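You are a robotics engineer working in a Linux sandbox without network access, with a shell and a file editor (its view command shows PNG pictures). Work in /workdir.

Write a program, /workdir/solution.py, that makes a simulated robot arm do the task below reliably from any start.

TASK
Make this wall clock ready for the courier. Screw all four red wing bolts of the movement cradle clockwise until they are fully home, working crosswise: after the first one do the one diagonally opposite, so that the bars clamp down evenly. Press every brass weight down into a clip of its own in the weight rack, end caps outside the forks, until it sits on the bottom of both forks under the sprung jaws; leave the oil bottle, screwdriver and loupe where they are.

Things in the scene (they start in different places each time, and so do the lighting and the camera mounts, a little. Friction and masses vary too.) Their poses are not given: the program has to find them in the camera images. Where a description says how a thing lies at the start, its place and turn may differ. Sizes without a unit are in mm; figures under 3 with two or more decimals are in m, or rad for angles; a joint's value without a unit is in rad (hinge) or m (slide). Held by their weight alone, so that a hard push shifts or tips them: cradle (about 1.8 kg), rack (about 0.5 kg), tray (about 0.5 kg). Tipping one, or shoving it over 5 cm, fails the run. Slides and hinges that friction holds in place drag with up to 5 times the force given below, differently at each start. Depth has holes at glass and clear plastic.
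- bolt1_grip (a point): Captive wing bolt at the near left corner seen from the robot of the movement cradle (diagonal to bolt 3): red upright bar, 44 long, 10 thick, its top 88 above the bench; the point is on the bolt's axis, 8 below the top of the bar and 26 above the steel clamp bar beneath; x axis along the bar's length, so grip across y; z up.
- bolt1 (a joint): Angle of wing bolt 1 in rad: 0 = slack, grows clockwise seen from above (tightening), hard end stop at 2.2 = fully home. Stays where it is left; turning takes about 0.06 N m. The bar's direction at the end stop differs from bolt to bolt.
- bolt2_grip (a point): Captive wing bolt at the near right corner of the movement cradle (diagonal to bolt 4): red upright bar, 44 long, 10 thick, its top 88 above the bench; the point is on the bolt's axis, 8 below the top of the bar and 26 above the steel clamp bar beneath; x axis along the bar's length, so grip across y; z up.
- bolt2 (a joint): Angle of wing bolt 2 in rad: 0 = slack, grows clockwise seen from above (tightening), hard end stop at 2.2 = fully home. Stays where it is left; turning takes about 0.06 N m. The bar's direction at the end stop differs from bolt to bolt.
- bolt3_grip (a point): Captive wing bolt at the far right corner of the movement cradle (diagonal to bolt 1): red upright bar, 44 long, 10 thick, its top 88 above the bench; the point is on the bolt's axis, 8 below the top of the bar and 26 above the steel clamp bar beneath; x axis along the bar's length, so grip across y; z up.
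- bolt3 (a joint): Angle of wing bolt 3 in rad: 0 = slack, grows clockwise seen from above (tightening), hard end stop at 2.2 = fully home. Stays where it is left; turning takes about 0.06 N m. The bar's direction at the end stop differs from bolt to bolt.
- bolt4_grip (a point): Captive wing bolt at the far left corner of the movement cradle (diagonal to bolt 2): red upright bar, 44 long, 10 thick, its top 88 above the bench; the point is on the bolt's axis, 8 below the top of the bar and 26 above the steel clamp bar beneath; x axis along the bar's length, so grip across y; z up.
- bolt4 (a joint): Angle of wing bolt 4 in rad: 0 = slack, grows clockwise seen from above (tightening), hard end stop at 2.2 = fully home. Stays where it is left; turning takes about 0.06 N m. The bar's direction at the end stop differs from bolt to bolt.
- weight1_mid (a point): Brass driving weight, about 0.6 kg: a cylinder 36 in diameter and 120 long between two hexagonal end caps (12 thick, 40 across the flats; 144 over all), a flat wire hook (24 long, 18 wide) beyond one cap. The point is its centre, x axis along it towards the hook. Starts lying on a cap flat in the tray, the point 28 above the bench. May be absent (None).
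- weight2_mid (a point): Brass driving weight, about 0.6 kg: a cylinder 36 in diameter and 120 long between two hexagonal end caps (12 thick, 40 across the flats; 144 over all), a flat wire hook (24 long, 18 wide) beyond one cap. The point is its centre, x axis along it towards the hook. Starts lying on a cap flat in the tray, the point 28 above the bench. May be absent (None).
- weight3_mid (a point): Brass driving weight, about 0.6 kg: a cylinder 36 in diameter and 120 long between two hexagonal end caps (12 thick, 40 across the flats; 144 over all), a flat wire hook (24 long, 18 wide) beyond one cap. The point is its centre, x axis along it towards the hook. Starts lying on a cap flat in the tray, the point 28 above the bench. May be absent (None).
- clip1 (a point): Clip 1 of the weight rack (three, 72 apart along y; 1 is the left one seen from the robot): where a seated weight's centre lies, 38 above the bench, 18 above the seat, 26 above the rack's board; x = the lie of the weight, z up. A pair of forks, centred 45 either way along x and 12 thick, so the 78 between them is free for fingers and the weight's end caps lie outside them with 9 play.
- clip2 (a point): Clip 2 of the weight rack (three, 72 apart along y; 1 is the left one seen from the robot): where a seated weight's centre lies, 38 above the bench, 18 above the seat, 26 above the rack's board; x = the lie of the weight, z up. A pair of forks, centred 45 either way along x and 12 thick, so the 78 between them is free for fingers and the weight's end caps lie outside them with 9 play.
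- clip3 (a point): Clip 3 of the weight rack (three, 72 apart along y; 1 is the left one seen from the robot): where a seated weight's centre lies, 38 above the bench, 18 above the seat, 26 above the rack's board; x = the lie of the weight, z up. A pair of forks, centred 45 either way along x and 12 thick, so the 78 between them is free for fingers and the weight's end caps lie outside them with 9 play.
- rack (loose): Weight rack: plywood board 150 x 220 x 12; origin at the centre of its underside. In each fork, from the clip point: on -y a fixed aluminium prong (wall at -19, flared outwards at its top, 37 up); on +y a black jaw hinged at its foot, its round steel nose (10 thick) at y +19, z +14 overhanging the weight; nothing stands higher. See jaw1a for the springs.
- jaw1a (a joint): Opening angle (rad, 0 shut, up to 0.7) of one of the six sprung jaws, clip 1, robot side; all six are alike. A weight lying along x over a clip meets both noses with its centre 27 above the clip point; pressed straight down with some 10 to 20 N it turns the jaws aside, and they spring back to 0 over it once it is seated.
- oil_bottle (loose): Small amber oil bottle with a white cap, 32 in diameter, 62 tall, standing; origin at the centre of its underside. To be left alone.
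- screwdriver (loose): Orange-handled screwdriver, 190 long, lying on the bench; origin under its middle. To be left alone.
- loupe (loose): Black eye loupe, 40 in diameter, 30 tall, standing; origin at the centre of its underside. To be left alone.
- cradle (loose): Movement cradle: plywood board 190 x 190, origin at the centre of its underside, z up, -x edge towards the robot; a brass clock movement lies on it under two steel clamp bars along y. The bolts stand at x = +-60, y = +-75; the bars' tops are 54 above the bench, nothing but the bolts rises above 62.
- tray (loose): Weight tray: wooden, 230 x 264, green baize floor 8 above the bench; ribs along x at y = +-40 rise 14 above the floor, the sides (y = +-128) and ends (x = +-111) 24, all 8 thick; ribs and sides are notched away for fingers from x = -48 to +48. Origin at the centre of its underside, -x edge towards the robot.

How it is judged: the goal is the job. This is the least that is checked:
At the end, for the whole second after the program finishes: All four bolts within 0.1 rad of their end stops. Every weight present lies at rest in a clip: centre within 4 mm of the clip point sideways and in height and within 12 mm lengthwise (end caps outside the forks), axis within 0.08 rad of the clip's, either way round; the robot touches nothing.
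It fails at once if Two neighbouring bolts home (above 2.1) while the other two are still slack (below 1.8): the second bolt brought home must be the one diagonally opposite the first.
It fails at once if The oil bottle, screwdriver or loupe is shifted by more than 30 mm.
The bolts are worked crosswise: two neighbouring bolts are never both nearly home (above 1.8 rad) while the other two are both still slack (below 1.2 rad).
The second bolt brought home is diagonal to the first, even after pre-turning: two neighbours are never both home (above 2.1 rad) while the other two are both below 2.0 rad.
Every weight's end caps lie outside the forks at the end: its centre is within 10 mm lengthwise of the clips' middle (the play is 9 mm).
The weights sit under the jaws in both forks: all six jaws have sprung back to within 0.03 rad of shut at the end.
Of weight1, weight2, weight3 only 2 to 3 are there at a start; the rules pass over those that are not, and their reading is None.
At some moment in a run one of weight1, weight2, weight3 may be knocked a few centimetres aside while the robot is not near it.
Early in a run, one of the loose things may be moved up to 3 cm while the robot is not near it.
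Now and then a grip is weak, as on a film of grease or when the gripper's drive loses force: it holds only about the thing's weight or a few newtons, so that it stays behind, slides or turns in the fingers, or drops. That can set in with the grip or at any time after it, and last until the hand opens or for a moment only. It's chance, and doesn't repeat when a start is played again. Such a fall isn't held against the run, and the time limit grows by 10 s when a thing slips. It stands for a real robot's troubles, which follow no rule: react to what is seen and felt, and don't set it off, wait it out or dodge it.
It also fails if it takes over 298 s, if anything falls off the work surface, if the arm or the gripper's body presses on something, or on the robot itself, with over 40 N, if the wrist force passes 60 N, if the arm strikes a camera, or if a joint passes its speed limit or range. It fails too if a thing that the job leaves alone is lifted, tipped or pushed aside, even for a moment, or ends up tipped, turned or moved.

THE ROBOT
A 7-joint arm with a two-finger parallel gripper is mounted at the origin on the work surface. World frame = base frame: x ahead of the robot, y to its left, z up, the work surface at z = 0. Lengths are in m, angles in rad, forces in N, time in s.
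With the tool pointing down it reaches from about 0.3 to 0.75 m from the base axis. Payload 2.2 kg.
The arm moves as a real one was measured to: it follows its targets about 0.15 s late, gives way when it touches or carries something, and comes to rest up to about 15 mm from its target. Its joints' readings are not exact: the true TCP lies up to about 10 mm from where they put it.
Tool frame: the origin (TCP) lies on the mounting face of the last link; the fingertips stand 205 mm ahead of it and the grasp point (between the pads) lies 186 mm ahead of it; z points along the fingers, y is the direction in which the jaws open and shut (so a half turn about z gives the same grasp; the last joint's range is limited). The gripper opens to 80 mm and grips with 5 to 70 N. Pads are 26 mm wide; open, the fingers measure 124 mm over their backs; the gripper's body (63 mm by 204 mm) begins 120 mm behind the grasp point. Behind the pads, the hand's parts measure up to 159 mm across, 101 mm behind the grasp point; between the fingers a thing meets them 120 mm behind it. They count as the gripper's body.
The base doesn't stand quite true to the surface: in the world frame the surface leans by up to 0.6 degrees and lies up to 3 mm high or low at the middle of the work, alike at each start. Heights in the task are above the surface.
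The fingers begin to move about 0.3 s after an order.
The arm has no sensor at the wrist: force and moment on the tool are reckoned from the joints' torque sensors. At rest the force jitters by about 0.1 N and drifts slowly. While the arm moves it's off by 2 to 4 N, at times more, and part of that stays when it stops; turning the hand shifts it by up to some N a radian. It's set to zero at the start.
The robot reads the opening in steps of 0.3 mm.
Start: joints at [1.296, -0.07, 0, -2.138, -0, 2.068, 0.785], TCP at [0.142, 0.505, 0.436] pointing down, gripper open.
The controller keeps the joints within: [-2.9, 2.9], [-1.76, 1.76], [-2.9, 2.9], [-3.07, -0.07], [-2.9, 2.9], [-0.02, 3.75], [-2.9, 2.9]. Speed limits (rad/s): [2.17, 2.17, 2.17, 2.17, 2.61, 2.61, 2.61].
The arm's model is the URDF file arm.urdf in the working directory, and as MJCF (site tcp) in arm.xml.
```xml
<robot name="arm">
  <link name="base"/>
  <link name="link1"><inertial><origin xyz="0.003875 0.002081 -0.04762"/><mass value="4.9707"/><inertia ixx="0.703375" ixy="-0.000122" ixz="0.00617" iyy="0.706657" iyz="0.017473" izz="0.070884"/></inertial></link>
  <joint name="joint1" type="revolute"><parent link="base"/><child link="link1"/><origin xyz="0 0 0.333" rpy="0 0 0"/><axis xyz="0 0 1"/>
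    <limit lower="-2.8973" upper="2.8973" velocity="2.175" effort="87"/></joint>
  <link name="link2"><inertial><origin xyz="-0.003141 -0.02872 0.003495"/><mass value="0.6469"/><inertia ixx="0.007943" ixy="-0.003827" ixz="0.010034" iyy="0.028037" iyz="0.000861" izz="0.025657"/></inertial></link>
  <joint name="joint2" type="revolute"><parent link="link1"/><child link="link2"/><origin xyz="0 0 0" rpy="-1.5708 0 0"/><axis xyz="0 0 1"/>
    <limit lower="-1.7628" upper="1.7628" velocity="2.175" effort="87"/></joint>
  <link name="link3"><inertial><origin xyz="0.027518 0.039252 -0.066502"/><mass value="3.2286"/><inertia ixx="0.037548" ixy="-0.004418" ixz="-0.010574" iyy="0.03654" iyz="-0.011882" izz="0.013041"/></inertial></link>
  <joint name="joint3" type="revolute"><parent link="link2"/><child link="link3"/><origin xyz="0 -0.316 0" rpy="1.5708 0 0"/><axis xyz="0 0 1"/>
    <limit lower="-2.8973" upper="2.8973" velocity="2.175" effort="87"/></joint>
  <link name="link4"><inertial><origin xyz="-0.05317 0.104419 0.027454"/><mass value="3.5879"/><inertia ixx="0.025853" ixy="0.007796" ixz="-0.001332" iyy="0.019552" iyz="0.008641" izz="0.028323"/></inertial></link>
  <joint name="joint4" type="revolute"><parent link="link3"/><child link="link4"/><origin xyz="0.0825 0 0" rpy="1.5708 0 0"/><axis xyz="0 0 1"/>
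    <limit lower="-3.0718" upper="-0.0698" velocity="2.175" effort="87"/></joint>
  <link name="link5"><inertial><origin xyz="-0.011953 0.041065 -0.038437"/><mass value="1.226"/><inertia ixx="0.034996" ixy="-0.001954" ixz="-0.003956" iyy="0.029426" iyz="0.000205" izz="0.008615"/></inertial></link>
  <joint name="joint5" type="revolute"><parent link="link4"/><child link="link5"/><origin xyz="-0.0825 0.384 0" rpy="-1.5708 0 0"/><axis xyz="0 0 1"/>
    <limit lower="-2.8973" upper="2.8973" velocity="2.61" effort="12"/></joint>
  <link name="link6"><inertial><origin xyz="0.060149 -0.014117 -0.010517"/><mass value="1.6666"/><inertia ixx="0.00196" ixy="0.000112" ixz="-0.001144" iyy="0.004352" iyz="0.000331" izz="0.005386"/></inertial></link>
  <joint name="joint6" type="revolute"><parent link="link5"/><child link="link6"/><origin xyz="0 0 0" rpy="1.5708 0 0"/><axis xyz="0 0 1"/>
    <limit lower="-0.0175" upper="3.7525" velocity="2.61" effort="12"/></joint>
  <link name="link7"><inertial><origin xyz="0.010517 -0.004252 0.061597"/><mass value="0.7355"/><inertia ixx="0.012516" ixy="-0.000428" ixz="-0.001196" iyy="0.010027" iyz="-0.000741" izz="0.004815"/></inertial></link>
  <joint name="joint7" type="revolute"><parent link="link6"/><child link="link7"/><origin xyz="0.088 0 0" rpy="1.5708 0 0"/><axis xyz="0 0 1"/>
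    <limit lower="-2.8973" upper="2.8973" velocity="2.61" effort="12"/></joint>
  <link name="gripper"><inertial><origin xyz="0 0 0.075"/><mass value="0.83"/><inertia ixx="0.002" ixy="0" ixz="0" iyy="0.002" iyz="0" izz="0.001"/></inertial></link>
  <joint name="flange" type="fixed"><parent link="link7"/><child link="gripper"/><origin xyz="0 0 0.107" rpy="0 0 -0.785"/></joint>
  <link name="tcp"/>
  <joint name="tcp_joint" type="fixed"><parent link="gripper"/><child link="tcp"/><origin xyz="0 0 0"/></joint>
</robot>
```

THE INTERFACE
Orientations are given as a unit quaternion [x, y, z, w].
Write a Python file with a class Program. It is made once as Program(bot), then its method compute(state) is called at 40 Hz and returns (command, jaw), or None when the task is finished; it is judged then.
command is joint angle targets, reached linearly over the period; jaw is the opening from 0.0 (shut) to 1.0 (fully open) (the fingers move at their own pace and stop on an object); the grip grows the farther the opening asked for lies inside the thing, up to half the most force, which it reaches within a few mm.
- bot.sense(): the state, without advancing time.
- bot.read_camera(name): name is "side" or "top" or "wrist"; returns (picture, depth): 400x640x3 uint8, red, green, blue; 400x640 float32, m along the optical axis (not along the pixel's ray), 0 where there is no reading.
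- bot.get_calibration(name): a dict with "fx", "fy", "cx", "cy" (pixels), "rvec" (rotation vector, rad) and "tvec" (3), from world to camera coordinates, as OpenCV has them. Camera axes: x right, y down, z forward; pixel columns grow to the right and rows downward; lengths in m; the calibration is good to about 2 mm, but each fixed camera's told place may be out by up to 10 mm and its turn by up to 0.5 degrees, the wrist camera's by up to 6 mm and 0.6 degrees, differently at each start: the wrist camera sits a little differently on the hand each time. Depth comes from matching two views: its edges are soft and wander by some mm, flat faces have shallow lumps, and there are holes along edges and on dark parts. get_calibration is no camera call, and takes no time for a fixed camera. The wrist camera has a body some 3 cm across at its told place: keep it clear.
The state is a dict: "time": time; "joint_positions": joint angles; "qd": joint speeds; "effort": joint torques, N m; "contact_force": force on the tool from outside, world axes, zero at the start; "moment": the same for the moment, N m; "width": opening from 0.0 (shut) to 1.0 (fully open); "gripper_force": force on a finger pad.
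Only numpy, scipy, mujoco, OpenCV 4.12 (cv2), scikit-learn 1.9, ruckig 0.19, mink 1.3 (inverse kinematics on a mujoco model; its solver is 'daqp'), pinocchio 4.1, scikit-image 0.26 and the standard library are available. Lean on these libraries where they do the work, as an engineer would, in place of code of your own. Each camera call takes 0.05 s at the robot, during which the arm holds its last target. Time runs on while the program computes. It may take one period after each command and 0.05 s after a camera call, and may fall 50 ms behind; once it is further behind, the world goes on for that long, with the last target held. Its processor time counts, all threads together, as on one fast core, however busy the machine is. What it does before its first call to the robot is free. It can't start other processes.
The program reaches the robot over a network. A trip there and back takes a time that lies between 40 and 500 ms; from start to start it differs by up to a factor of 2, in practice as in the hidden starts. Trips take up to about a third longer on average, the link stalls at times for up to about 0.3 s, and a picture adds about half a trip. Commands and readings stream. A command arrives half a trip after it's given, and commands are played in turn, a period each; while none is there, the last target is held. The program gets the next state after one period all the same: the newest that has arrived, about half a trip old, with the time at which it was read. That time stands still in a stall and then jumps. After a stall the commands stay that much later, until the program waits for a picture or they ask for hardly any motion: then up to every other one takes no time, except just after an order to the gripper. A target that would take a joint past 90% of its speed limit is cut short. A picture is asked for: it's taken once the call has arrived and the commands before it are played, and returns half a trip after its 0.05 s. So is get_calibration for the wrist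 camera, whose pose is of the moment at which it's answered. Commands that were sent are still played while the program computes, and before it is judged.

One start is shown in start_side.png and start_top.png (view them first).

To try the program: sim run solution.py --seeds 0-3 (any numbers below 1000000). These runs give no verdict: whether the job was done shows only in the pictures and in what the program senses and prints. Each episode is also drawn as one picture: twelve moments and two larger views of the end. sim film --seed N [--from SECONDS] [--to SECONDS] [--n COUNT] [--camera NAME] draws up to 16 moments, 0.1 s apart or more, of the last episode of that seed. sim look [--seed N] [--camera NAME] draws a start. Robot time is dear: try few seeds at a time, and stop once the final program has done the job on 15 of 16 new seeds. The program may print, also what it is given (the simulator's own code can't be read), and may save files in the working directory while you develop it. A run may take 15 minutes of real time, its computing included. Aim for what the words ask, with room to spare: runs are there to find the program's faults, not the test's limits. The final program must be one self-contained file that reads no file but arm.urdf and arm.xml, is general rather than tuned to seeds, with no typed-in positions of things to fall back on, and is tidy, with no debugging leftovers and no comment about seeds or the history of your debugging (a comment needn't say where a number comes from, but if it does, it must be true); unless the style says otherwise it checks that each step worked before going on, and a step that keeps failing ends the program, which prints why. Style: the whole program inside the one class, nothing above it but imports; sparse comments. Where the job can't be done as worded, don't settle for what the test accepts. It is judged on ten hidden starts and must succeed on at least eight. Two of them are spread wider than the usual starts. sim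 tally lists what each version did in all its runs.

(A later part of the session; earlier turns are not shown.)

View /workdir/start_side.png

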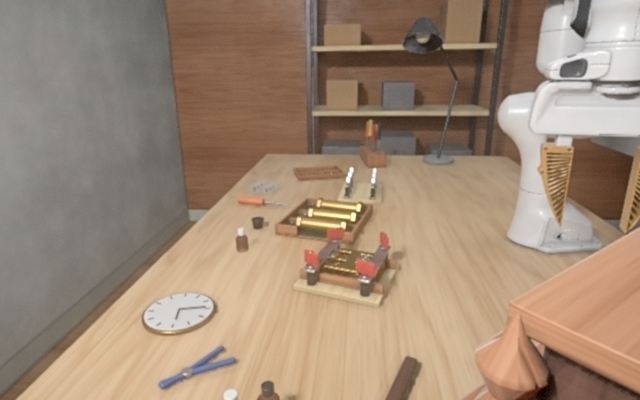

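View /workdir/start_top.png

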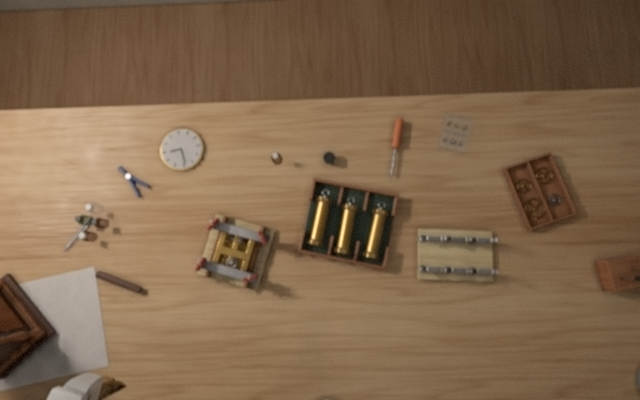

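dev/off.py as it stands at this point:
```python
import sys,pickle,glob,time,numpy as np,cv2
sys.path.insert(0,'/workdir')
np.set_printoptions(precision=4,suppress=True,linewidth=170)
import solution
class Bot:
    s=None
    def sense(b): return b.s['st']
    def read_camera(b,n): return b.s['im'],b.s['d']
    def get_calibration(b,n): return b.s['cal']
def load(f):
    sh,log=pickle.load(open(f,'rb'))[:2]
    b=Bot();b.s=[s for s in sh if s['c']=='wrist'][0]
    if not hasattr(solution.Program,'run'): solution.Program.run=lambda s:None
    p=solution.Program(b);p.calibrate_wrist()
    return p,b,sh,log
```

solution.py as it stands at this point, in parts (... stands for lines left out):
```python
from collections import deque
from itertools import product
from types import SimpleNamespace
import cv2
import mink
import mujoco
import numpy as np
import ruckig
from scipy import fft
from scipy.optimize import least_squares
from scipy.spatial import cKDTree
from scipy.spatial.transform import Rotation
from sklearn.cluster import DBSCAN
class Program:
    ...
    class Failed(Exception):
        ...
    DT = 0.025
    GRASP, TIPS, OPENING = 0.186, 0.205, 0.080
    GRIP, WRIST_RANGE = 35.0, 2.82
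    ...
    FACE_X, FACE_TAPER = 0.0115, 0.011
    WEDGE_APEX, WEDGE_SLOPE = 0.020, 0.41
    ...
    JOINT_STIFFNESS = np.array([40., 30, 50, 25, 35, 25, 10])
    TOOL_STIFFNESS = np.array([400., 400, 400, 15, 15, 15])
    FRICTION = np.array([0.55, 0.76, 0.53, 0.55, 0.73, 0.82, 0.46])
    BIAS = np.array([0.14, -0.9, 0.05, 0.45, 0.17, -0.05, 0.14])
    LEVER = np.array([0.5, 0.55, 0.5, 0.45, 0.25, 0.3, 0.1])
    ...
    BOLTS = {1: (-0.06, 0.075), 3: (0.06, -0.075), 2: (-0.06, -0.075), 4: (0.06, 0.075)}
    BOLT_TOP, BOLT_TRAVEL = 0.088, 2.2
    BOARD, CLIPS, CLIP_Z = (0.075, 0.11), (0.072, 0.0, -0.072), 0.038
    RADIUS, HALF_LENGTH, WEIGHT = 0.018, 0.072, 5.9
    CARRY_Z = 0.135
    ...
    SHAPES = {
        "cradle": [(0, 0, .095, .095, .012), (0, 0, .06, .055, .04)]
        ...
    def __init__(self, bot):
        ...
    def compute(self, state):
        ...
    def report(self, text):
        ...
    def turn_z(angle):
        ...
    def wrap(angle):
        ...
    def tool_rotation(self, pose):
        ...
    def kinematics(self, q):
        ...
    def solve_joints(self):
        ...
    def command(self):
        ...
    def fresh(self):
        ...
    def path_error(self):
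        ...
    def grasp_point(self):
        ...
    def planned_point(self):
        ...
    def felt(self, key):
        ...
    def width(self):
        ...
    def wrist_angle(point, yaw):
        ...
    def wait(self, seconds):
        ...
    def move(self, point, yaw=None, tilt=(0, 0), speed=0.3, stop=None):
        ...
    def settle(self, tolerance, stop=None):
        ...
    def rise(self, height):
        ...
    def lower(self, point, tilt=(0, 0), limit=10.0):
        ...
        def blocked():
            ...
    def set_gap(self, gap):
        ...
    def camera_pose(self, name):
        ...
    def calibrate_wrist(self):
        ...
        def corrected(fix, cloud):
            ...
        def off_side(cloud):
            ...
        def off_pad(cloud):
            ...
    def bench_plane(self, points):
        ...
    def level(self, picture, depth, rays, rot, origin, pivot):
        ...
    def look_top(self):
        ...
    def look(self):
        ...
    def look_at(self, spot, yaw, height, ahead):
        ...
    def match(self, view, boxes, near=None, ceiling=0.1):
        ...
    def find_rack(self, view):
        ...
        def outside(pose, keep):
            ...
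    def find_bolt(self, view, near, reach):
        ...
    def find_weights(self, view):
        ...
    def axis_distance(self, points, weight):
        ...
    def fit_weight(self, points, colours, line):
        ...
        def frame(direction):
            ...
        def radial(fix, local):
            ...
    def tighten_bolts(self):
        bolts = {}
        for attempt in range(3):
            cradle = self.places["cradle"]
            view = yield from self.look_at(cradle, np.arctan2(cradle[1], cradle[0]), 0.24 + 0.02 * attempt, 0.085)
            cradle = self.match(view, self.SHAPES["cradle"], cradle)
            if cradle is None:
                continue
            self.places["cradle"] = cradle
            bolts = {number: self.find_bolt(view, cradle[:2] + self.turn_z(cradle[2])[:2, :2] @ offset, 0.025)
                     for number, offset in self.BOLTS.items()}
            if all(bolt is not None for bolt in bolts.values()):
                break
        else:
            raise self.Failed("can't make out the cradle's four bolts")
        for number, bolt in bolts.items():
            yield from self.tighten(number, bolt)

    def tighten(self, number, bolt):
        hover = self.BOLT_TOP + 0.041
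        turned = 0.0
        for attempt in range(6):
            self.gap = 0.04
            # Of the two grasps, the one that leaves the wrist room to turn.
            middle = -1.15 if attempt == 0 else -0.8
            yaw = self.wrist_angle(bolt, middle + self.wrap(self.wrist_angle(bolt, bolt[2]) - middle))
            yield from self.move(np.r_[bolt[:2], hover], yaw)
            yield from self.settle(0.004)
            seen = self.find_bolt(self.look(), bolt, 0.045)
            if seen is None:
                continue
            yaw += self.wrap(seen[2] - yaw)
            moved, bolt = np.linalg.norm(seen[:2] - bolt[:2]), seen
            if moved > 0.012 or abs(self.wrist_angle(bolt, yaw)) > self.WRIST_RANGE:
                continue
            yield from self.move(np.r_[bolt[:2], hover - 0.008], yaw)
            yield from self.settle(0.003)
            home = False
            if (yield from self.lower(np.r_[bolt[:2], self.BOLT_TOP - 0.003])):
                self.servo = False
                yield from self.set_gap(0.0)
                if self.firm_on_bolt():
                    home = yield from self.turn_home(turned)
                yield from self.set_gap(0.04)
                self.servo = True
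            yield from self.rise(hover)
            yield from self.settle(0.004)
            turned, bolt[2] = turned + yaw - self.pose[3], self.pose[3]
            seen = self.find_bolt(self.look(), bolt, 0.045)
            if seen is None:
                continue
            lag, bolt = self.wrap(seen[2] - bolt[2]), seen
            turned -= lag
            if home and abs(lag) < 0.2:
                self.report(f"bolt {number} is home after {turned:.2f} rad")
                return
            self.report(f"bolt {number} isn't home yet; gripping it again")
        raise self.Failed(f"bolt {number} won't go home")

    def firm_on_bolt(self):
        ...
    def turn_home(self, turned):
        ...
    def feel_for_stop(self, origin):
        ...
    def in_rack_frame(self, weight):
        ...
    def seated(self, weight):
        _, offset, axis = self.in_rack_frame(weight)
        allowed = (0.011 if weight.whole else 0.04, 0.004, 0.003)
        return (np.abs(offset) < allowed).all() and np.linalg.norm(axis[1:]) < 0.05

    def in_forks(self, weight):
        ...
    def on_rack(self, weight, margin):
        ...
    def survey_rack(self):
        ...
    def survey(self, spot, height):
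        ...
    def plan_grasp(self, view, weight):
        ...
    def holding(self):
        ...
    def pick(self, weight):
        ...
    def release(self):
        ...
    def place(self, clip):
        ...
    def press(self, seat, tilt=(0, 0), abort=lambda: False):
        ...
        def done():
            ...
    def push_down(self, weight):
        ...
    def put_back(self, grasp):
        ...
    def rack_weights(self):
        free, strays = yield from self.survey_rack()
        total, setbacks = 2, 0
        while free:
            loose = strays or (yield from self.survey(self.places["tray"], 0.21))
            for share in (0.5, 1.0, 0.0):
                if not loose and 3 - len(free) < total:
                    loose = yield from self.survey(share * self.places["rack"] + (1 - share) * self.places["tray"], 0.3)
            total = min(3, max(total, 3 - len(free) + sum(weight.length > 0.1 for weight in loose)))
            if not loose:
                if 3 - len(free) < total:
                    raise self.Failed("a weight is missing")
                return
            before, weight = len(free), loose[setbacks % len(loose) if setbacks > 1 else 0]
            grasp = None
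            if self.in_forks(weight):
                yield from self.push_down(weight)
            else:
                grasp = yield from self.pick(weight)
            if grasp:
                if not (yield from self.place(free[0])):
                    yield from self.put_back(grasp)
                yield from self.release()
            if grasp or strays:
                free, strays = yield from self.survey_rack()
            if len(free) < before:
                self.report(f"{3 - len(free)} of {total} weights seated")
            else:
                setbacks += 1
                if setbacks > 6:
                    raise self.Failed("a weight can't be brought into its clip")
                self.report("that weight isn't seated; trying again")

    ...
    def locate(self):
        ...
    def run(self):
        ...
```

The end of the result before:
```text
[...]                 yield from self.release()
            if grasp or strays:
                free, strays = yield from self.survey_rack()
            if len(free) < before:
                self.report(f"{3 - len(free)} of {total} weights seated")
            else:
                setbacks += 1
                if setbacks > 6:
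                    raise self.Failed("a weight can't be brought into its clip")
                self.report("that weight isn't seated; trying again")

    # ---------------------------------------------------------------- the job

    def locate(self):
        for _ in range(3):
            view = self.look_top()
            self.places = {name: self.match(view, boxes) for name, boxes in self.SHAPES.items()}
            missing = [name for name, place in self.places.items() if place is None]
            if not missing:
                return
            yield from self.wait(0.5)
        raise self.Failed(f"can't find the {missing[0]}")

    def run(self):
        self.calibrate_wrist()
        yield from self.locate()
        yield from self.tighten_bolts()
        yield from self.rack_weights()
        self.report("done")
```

```bash
cd /workdir; python - <<'E'
s=open('solution.py').read()
def R(a,b):
    global s
    assert s.count(a)==1,(a,s.count(a)); s=s.replace(a,b)
R("""        allowed = (0.011 if weight.whole else 0.04, 0.004, 0.003)
        return (np.abs(offset) < allowed).all() and np.linalg.norm(axis[1:]) < 0.05
""","""        unseen = max(0.0, self.HALF_LENGTH - weight.length / 2)
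        return (np.abs(offset) < (0.011 + unseen, 0.004, 0.003)).all() and (np.abs(axis[1:]) < (0.05, 0.025)).all()
""")
R("""        bolts = {}
        for attempt""","""        for attempt""")
R("""                self.report(f"{3 - len(free)} of {total} weights seated")""","""                self.report(f"weights seated: {3 - len(free)} of {total}")""")
open('solution.py','w').write(s)
E
time sim run solution.py --seeds 100-103
```

```text
seed 100: ran (156.64 s, 1.96 s of it while the program computed)
  peaks (forces smoothed over 0.04 s; joint_speed as a share of its limit): {'wrist_N': 14.05, 'joint_speed': 0.57}
  printed:
     22.6 s  bolt 1 is home after 2.06 rad
     39.4 s  bolt 3 is home after 1.97 rad
     53.3 s  bolt 2 is home after 1.55 rad
     70.0 s  bolt 4 is home after 1.88 rad
    100.7 s  weights seated: 1 of 3
    127.4 s  weights seated: 2 of 3
    155.0 s  weights seated: 3 of 3
    155.0 s  done
seed 101: ran (161.61 s, 1.73 s of it while the program computed)
  peaks (forces smoothed over 0.04 s; joint_speed as a share of its limit): {'wrist_N': 16.82, 'joint_speed': 0.52}
  printed:
     27.3 s  bolt 1 is home after 1.74 rad
     43.9 s  bolt 3 is home after 1.90 rad
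     60.3 s  bolt 2 is home after 1.95 rad
     77.7 s  bolt 4 is home after 2.21 rad
    108.2 s  weights seated: 1 of 3
    133.7 s  weights seated: 2 of 3
    160.0 s  weights seated: 3 of 3
    160.0 s  done
seed 102: ran (152.87 s, 1.61 s of it while the program computed)
  peaks (forces smoothed over 0.04 s; joint_speed as a share of its limit): {'wrist_N': 20.03, 'joint_speed': 0.56}
  printed:
     20.5 s  bolt 1 is home after 2.16 rad
     35.4 s  bolt 3 is home after 1.71 rad
     49.7 s  bolt 2 is home after 1.79 rad
     67.0 s  bolt 4 is home after 2.08 rad
     97.0 s  weights seated: 1 of 3
    123.9 s  weights seated: 2 of 3
    151.3 s  weights seated: 3 of 3
    151.3 s  done
seed 103: ran (137.56 s, 1.34 s of it while the program computed)
  peaks (forces smoothed over 0.04 s; joint_speed as a share of its limit): {'wrist_N': 15.96, 'joint_speed': 0.52}
  printed:
     21.3 s  bolt 1 is home after 2.04 rad
     36.9 s  bolt 3 is home after 1.86 rad
     53.2 s  bolt 2 is home after 1.63 rad
     67.0 s  bolt 4 is home after 1.55 rad
     96.9 s  weights seated: 1 of 2
    109.1 s  the weight has slipped out
    109.1 s  that weight isn't seated; trying again
    133.5 s  weights seated: 2 of 2
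    136.1 s  done
seed 100 drawn, picture: /workdir/pics/film_44_100.png
seed 101 drawn, picture: /workdir/pics/film_44_101.png
seed 102 drawn, picture: /workdir/pics/film_44_102.png
seed 103 drawn, picture: /workdir/pics/film_44_103.png
4 run

real	12m38.759s
user	0m0.103s
sys	0m0.037s
```

```bash
cd /workdir; cat > dev/ends.py <<'E'
import sys,glob,cv2,numpy as np
o=[]
for s in sys.argv[1:]:
    im=cv2.imread(sorted(glob.glob(f'pics/film_*_{s}.png'))[-1]);o.append(np.hstack([np.vstack([im[:225,:300],im[450:675,900:]]),im[675:1125]]))
cv2.imwrite('pics/a.png',np.vstack(o))
E
python dev/ends.py 100 101 102 103
```

View /workdir/pics/a.png

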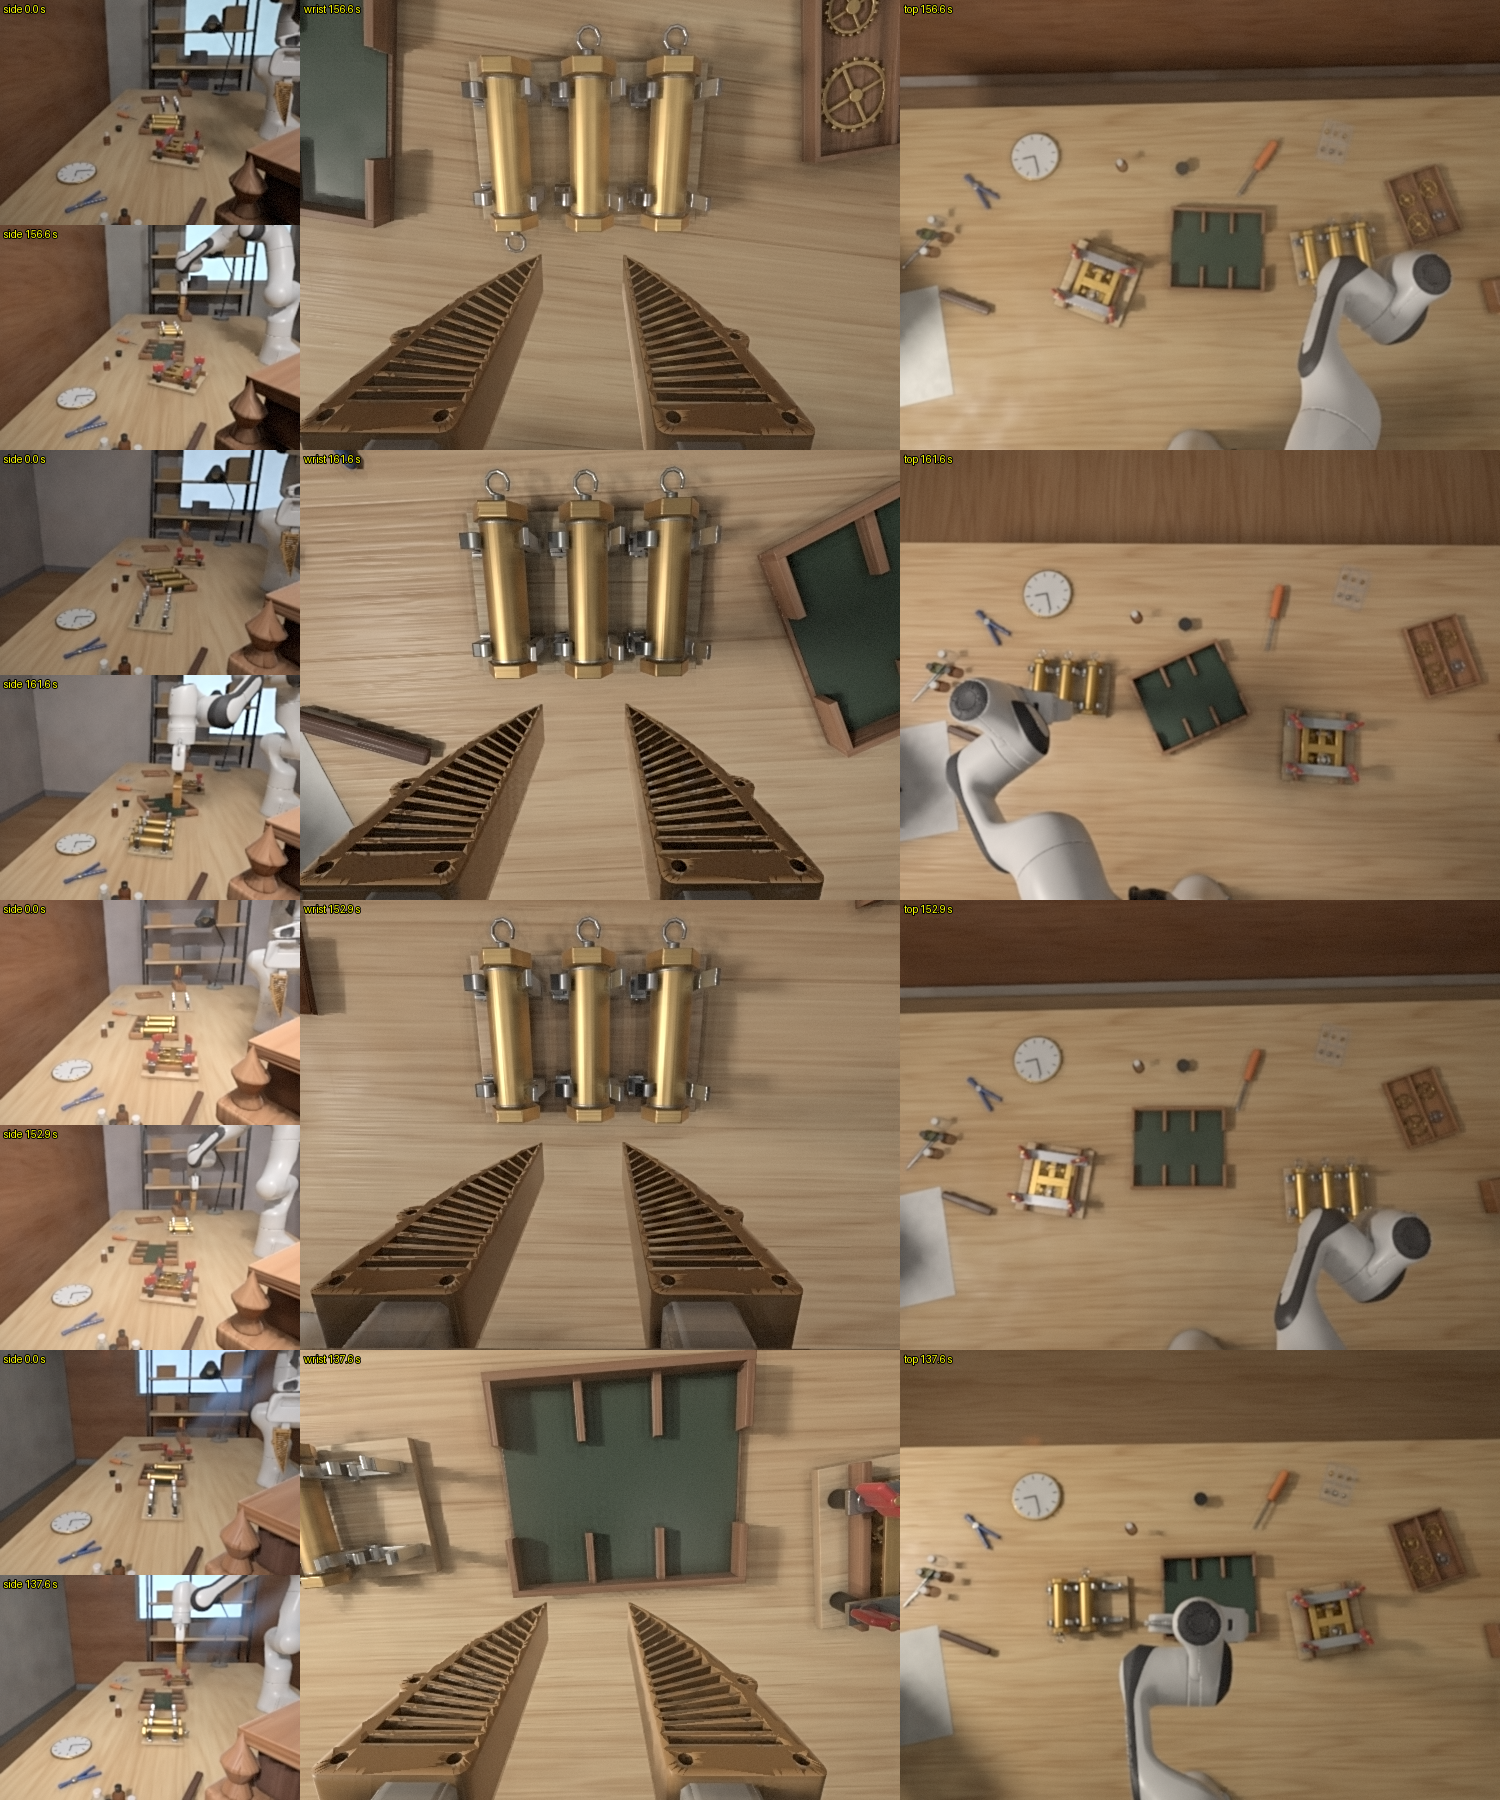

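```bash
cd /workdir; cat > dev/t5.py <<'E'
from off import *
for f in sys.argv[1:]:
    p,b,sh,log=load(f);W=[s for s in sh if s['c']=='wrist' and s['places']];res={};first=None
    for s in W:
        b.s=s;p.places=dict(s['places']);c=p.places['cradle'];v=p.look()
        if np.linalg.norm(v.hand[:2]-c[:2])>.14: continue
        B={n:r for n,o in p.BOLTS.items() if (r:=p.find_bolt(v,c[:2]+p.turn_z(c[2])[:2,:2]@o,.045)) is not None}
        if len(B)<2: continue
        A=np.array([p.BOLTS[n] for n in B]);X=np.array([r[:2] for r in B.values()]);a=(A-A.mean(0))@[1,1j];x=(X-X.mean(0))@[1,1j];yaw=np.angle((x*a.conj()).sum());cen=X.mean(0)-p.turn_z(yaw)[:2,:2]@A.mean(0)
        if first is None: first=(cen,yaw)
        for n,r in B.items():
            if np.linalg.norm(r[:2]-v.hand[:2])<.03: res[n]=(r[2]-yaw)%np.pi
        last=(cen,yaw)
    if first: print(f[-10:],{n:round(float(res[n]),2) for n in sorted(res)},'cradle moved mm %.1f rad %.2f'%(np.linalg.norm(last[0]-first[0])*1e3,last[1]-first[1]))
E
python dev/t5.py data/r_1799220[18]* data/r_1799220938425.pk data/r_17992210* ; time sim run solution.py --seeds 104-107
```

```text
0104720.pk {1: 1.22, 2: 0.42, 3: 1.92, 4: 2.4} cradle moved mm 5.6 rad -0.09
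0138746.pk {1: 1.22, 2: 0.43, 3: 1.92, 4: 0.69} cradle moved mm 3.3 rad -0.22
0169187.pk {1: 1.22, 2: 0.43, 3: 1.93, 4: 2.46} cradle moved mm 3.8 rad -0.05
0868576.pk {1: 1.24, 2: 0.44, 3: 1.96, 4: 2.42} cradle moved mm 3.1 rad -0.06
0938425.pk {1: 1.23, 2: 0.41, 3: 1.92, 4: 2.93} cradle moved mm 3.9 rad -0.04
1020073.pk {1: 1.24, 2: 0.44, 3: 1.92, 4: 2.42} cradle moved mm 5.0 rad -0.04
1047460.pk {1: 1.24, 2: 0.44, 3: 1.93, 4: 2.51} cradle moved mm 3.8 rad -0.13
seed 104: ran (151.67 s, 1.92 s of it while the program computed)
  peaks (forces smoothed over 0.04 s; joint_speed as a share of its limit): {'wrist_N': 14.87, 'joint_speed': 0.55}
  printed:
     21.6 s  bolt 1 is home after 2.04 rad
     38.5 s  bolt 3 is home after 2.01 rad
     54.1 s  bolt 2 is home after 1.96 rad
     68.6 s  bolt 4 is home after 1.59 rad
     98.3 s  weights seated: 1 of 3
    124.2 s  weights seated: 2 of 3
    149.9 s  weights seated: 3 of 3
    149.9 s  done
seed 105: ran (140.6 s, 1.41 s of it while the program computed)
  peaks (forces smoothed over 0.04 s; joint_speed as a share of its limit): {'wrist_N': 15.76, 'joint_speed': 0.56}
  printed:
     20.9 s  bolt 1 is home after 2.11 rad
     36.6 s  bolt 3 is home after 1.81 rad
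     60.8 s  bolt 2 is home after 2.06 rad
     78.8 s  bolt 4 is home after 2.10 rad
    109.2 s  weights seated: 1 of 2
    136.1 s  weights seated: 2 of 2
    139.0 s  done
seed 106: ran (132.44 s, 1.23 s of it while the program computed)
  peaks (forces smoothed over 0.04 s; joint_speed as a share of its limit): {'wrist_N': 16.15, 'joint_speed': 0.51}
  printed:
     21.3 s  bolt 1 is home after 1.60 rad
     36.1 s  bolt 3 is home after 1.86 rad
     54.7 s  bolt 2 is home after 2.01 rad
     71.1 s  bolt 4 is home after 1.76 rad
    101.9 s  weights seated: 1 of 2
    128.0 s  weights seated: 2 of 2
    130.8 s  done
seed 107: ran (159.23 s, 1.9 s of it while the program computed)
  peaks (forces smoothed over 0.04 s; joint_speed as a share of its limit): {'wrist_N': 19.7, 'joint_speed': 0.56}
  printed:
     24.6 s  bolt 1 is home after 2.09 rad
     39.6 s  bolt 3 is home after 1.77 rad
     55.6 s  bolt 2 is home after 2.17 rad
     73.1 s  bolt 4 is home after 2.10 rad
    102.8 s  weights seated: 1 of 3
    129.5 s  weights seated: 2 of 3
    157.6 s  weights seated: 3 of 3
    157.6 s  done
seed 104 drawn, picture: /workdir/pics/film_48_104.png
seed 105 drawn, picture: /workdir/pics/film_48_105.png
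seed 106 drawn, picture: /workdir/pics/film_48_106.png
seed 107 drawn, picture: /workdir/pics/film_48_107.png
4 run

real	9m57.223s
user	0m0.088s
sys	0m0.020s
```

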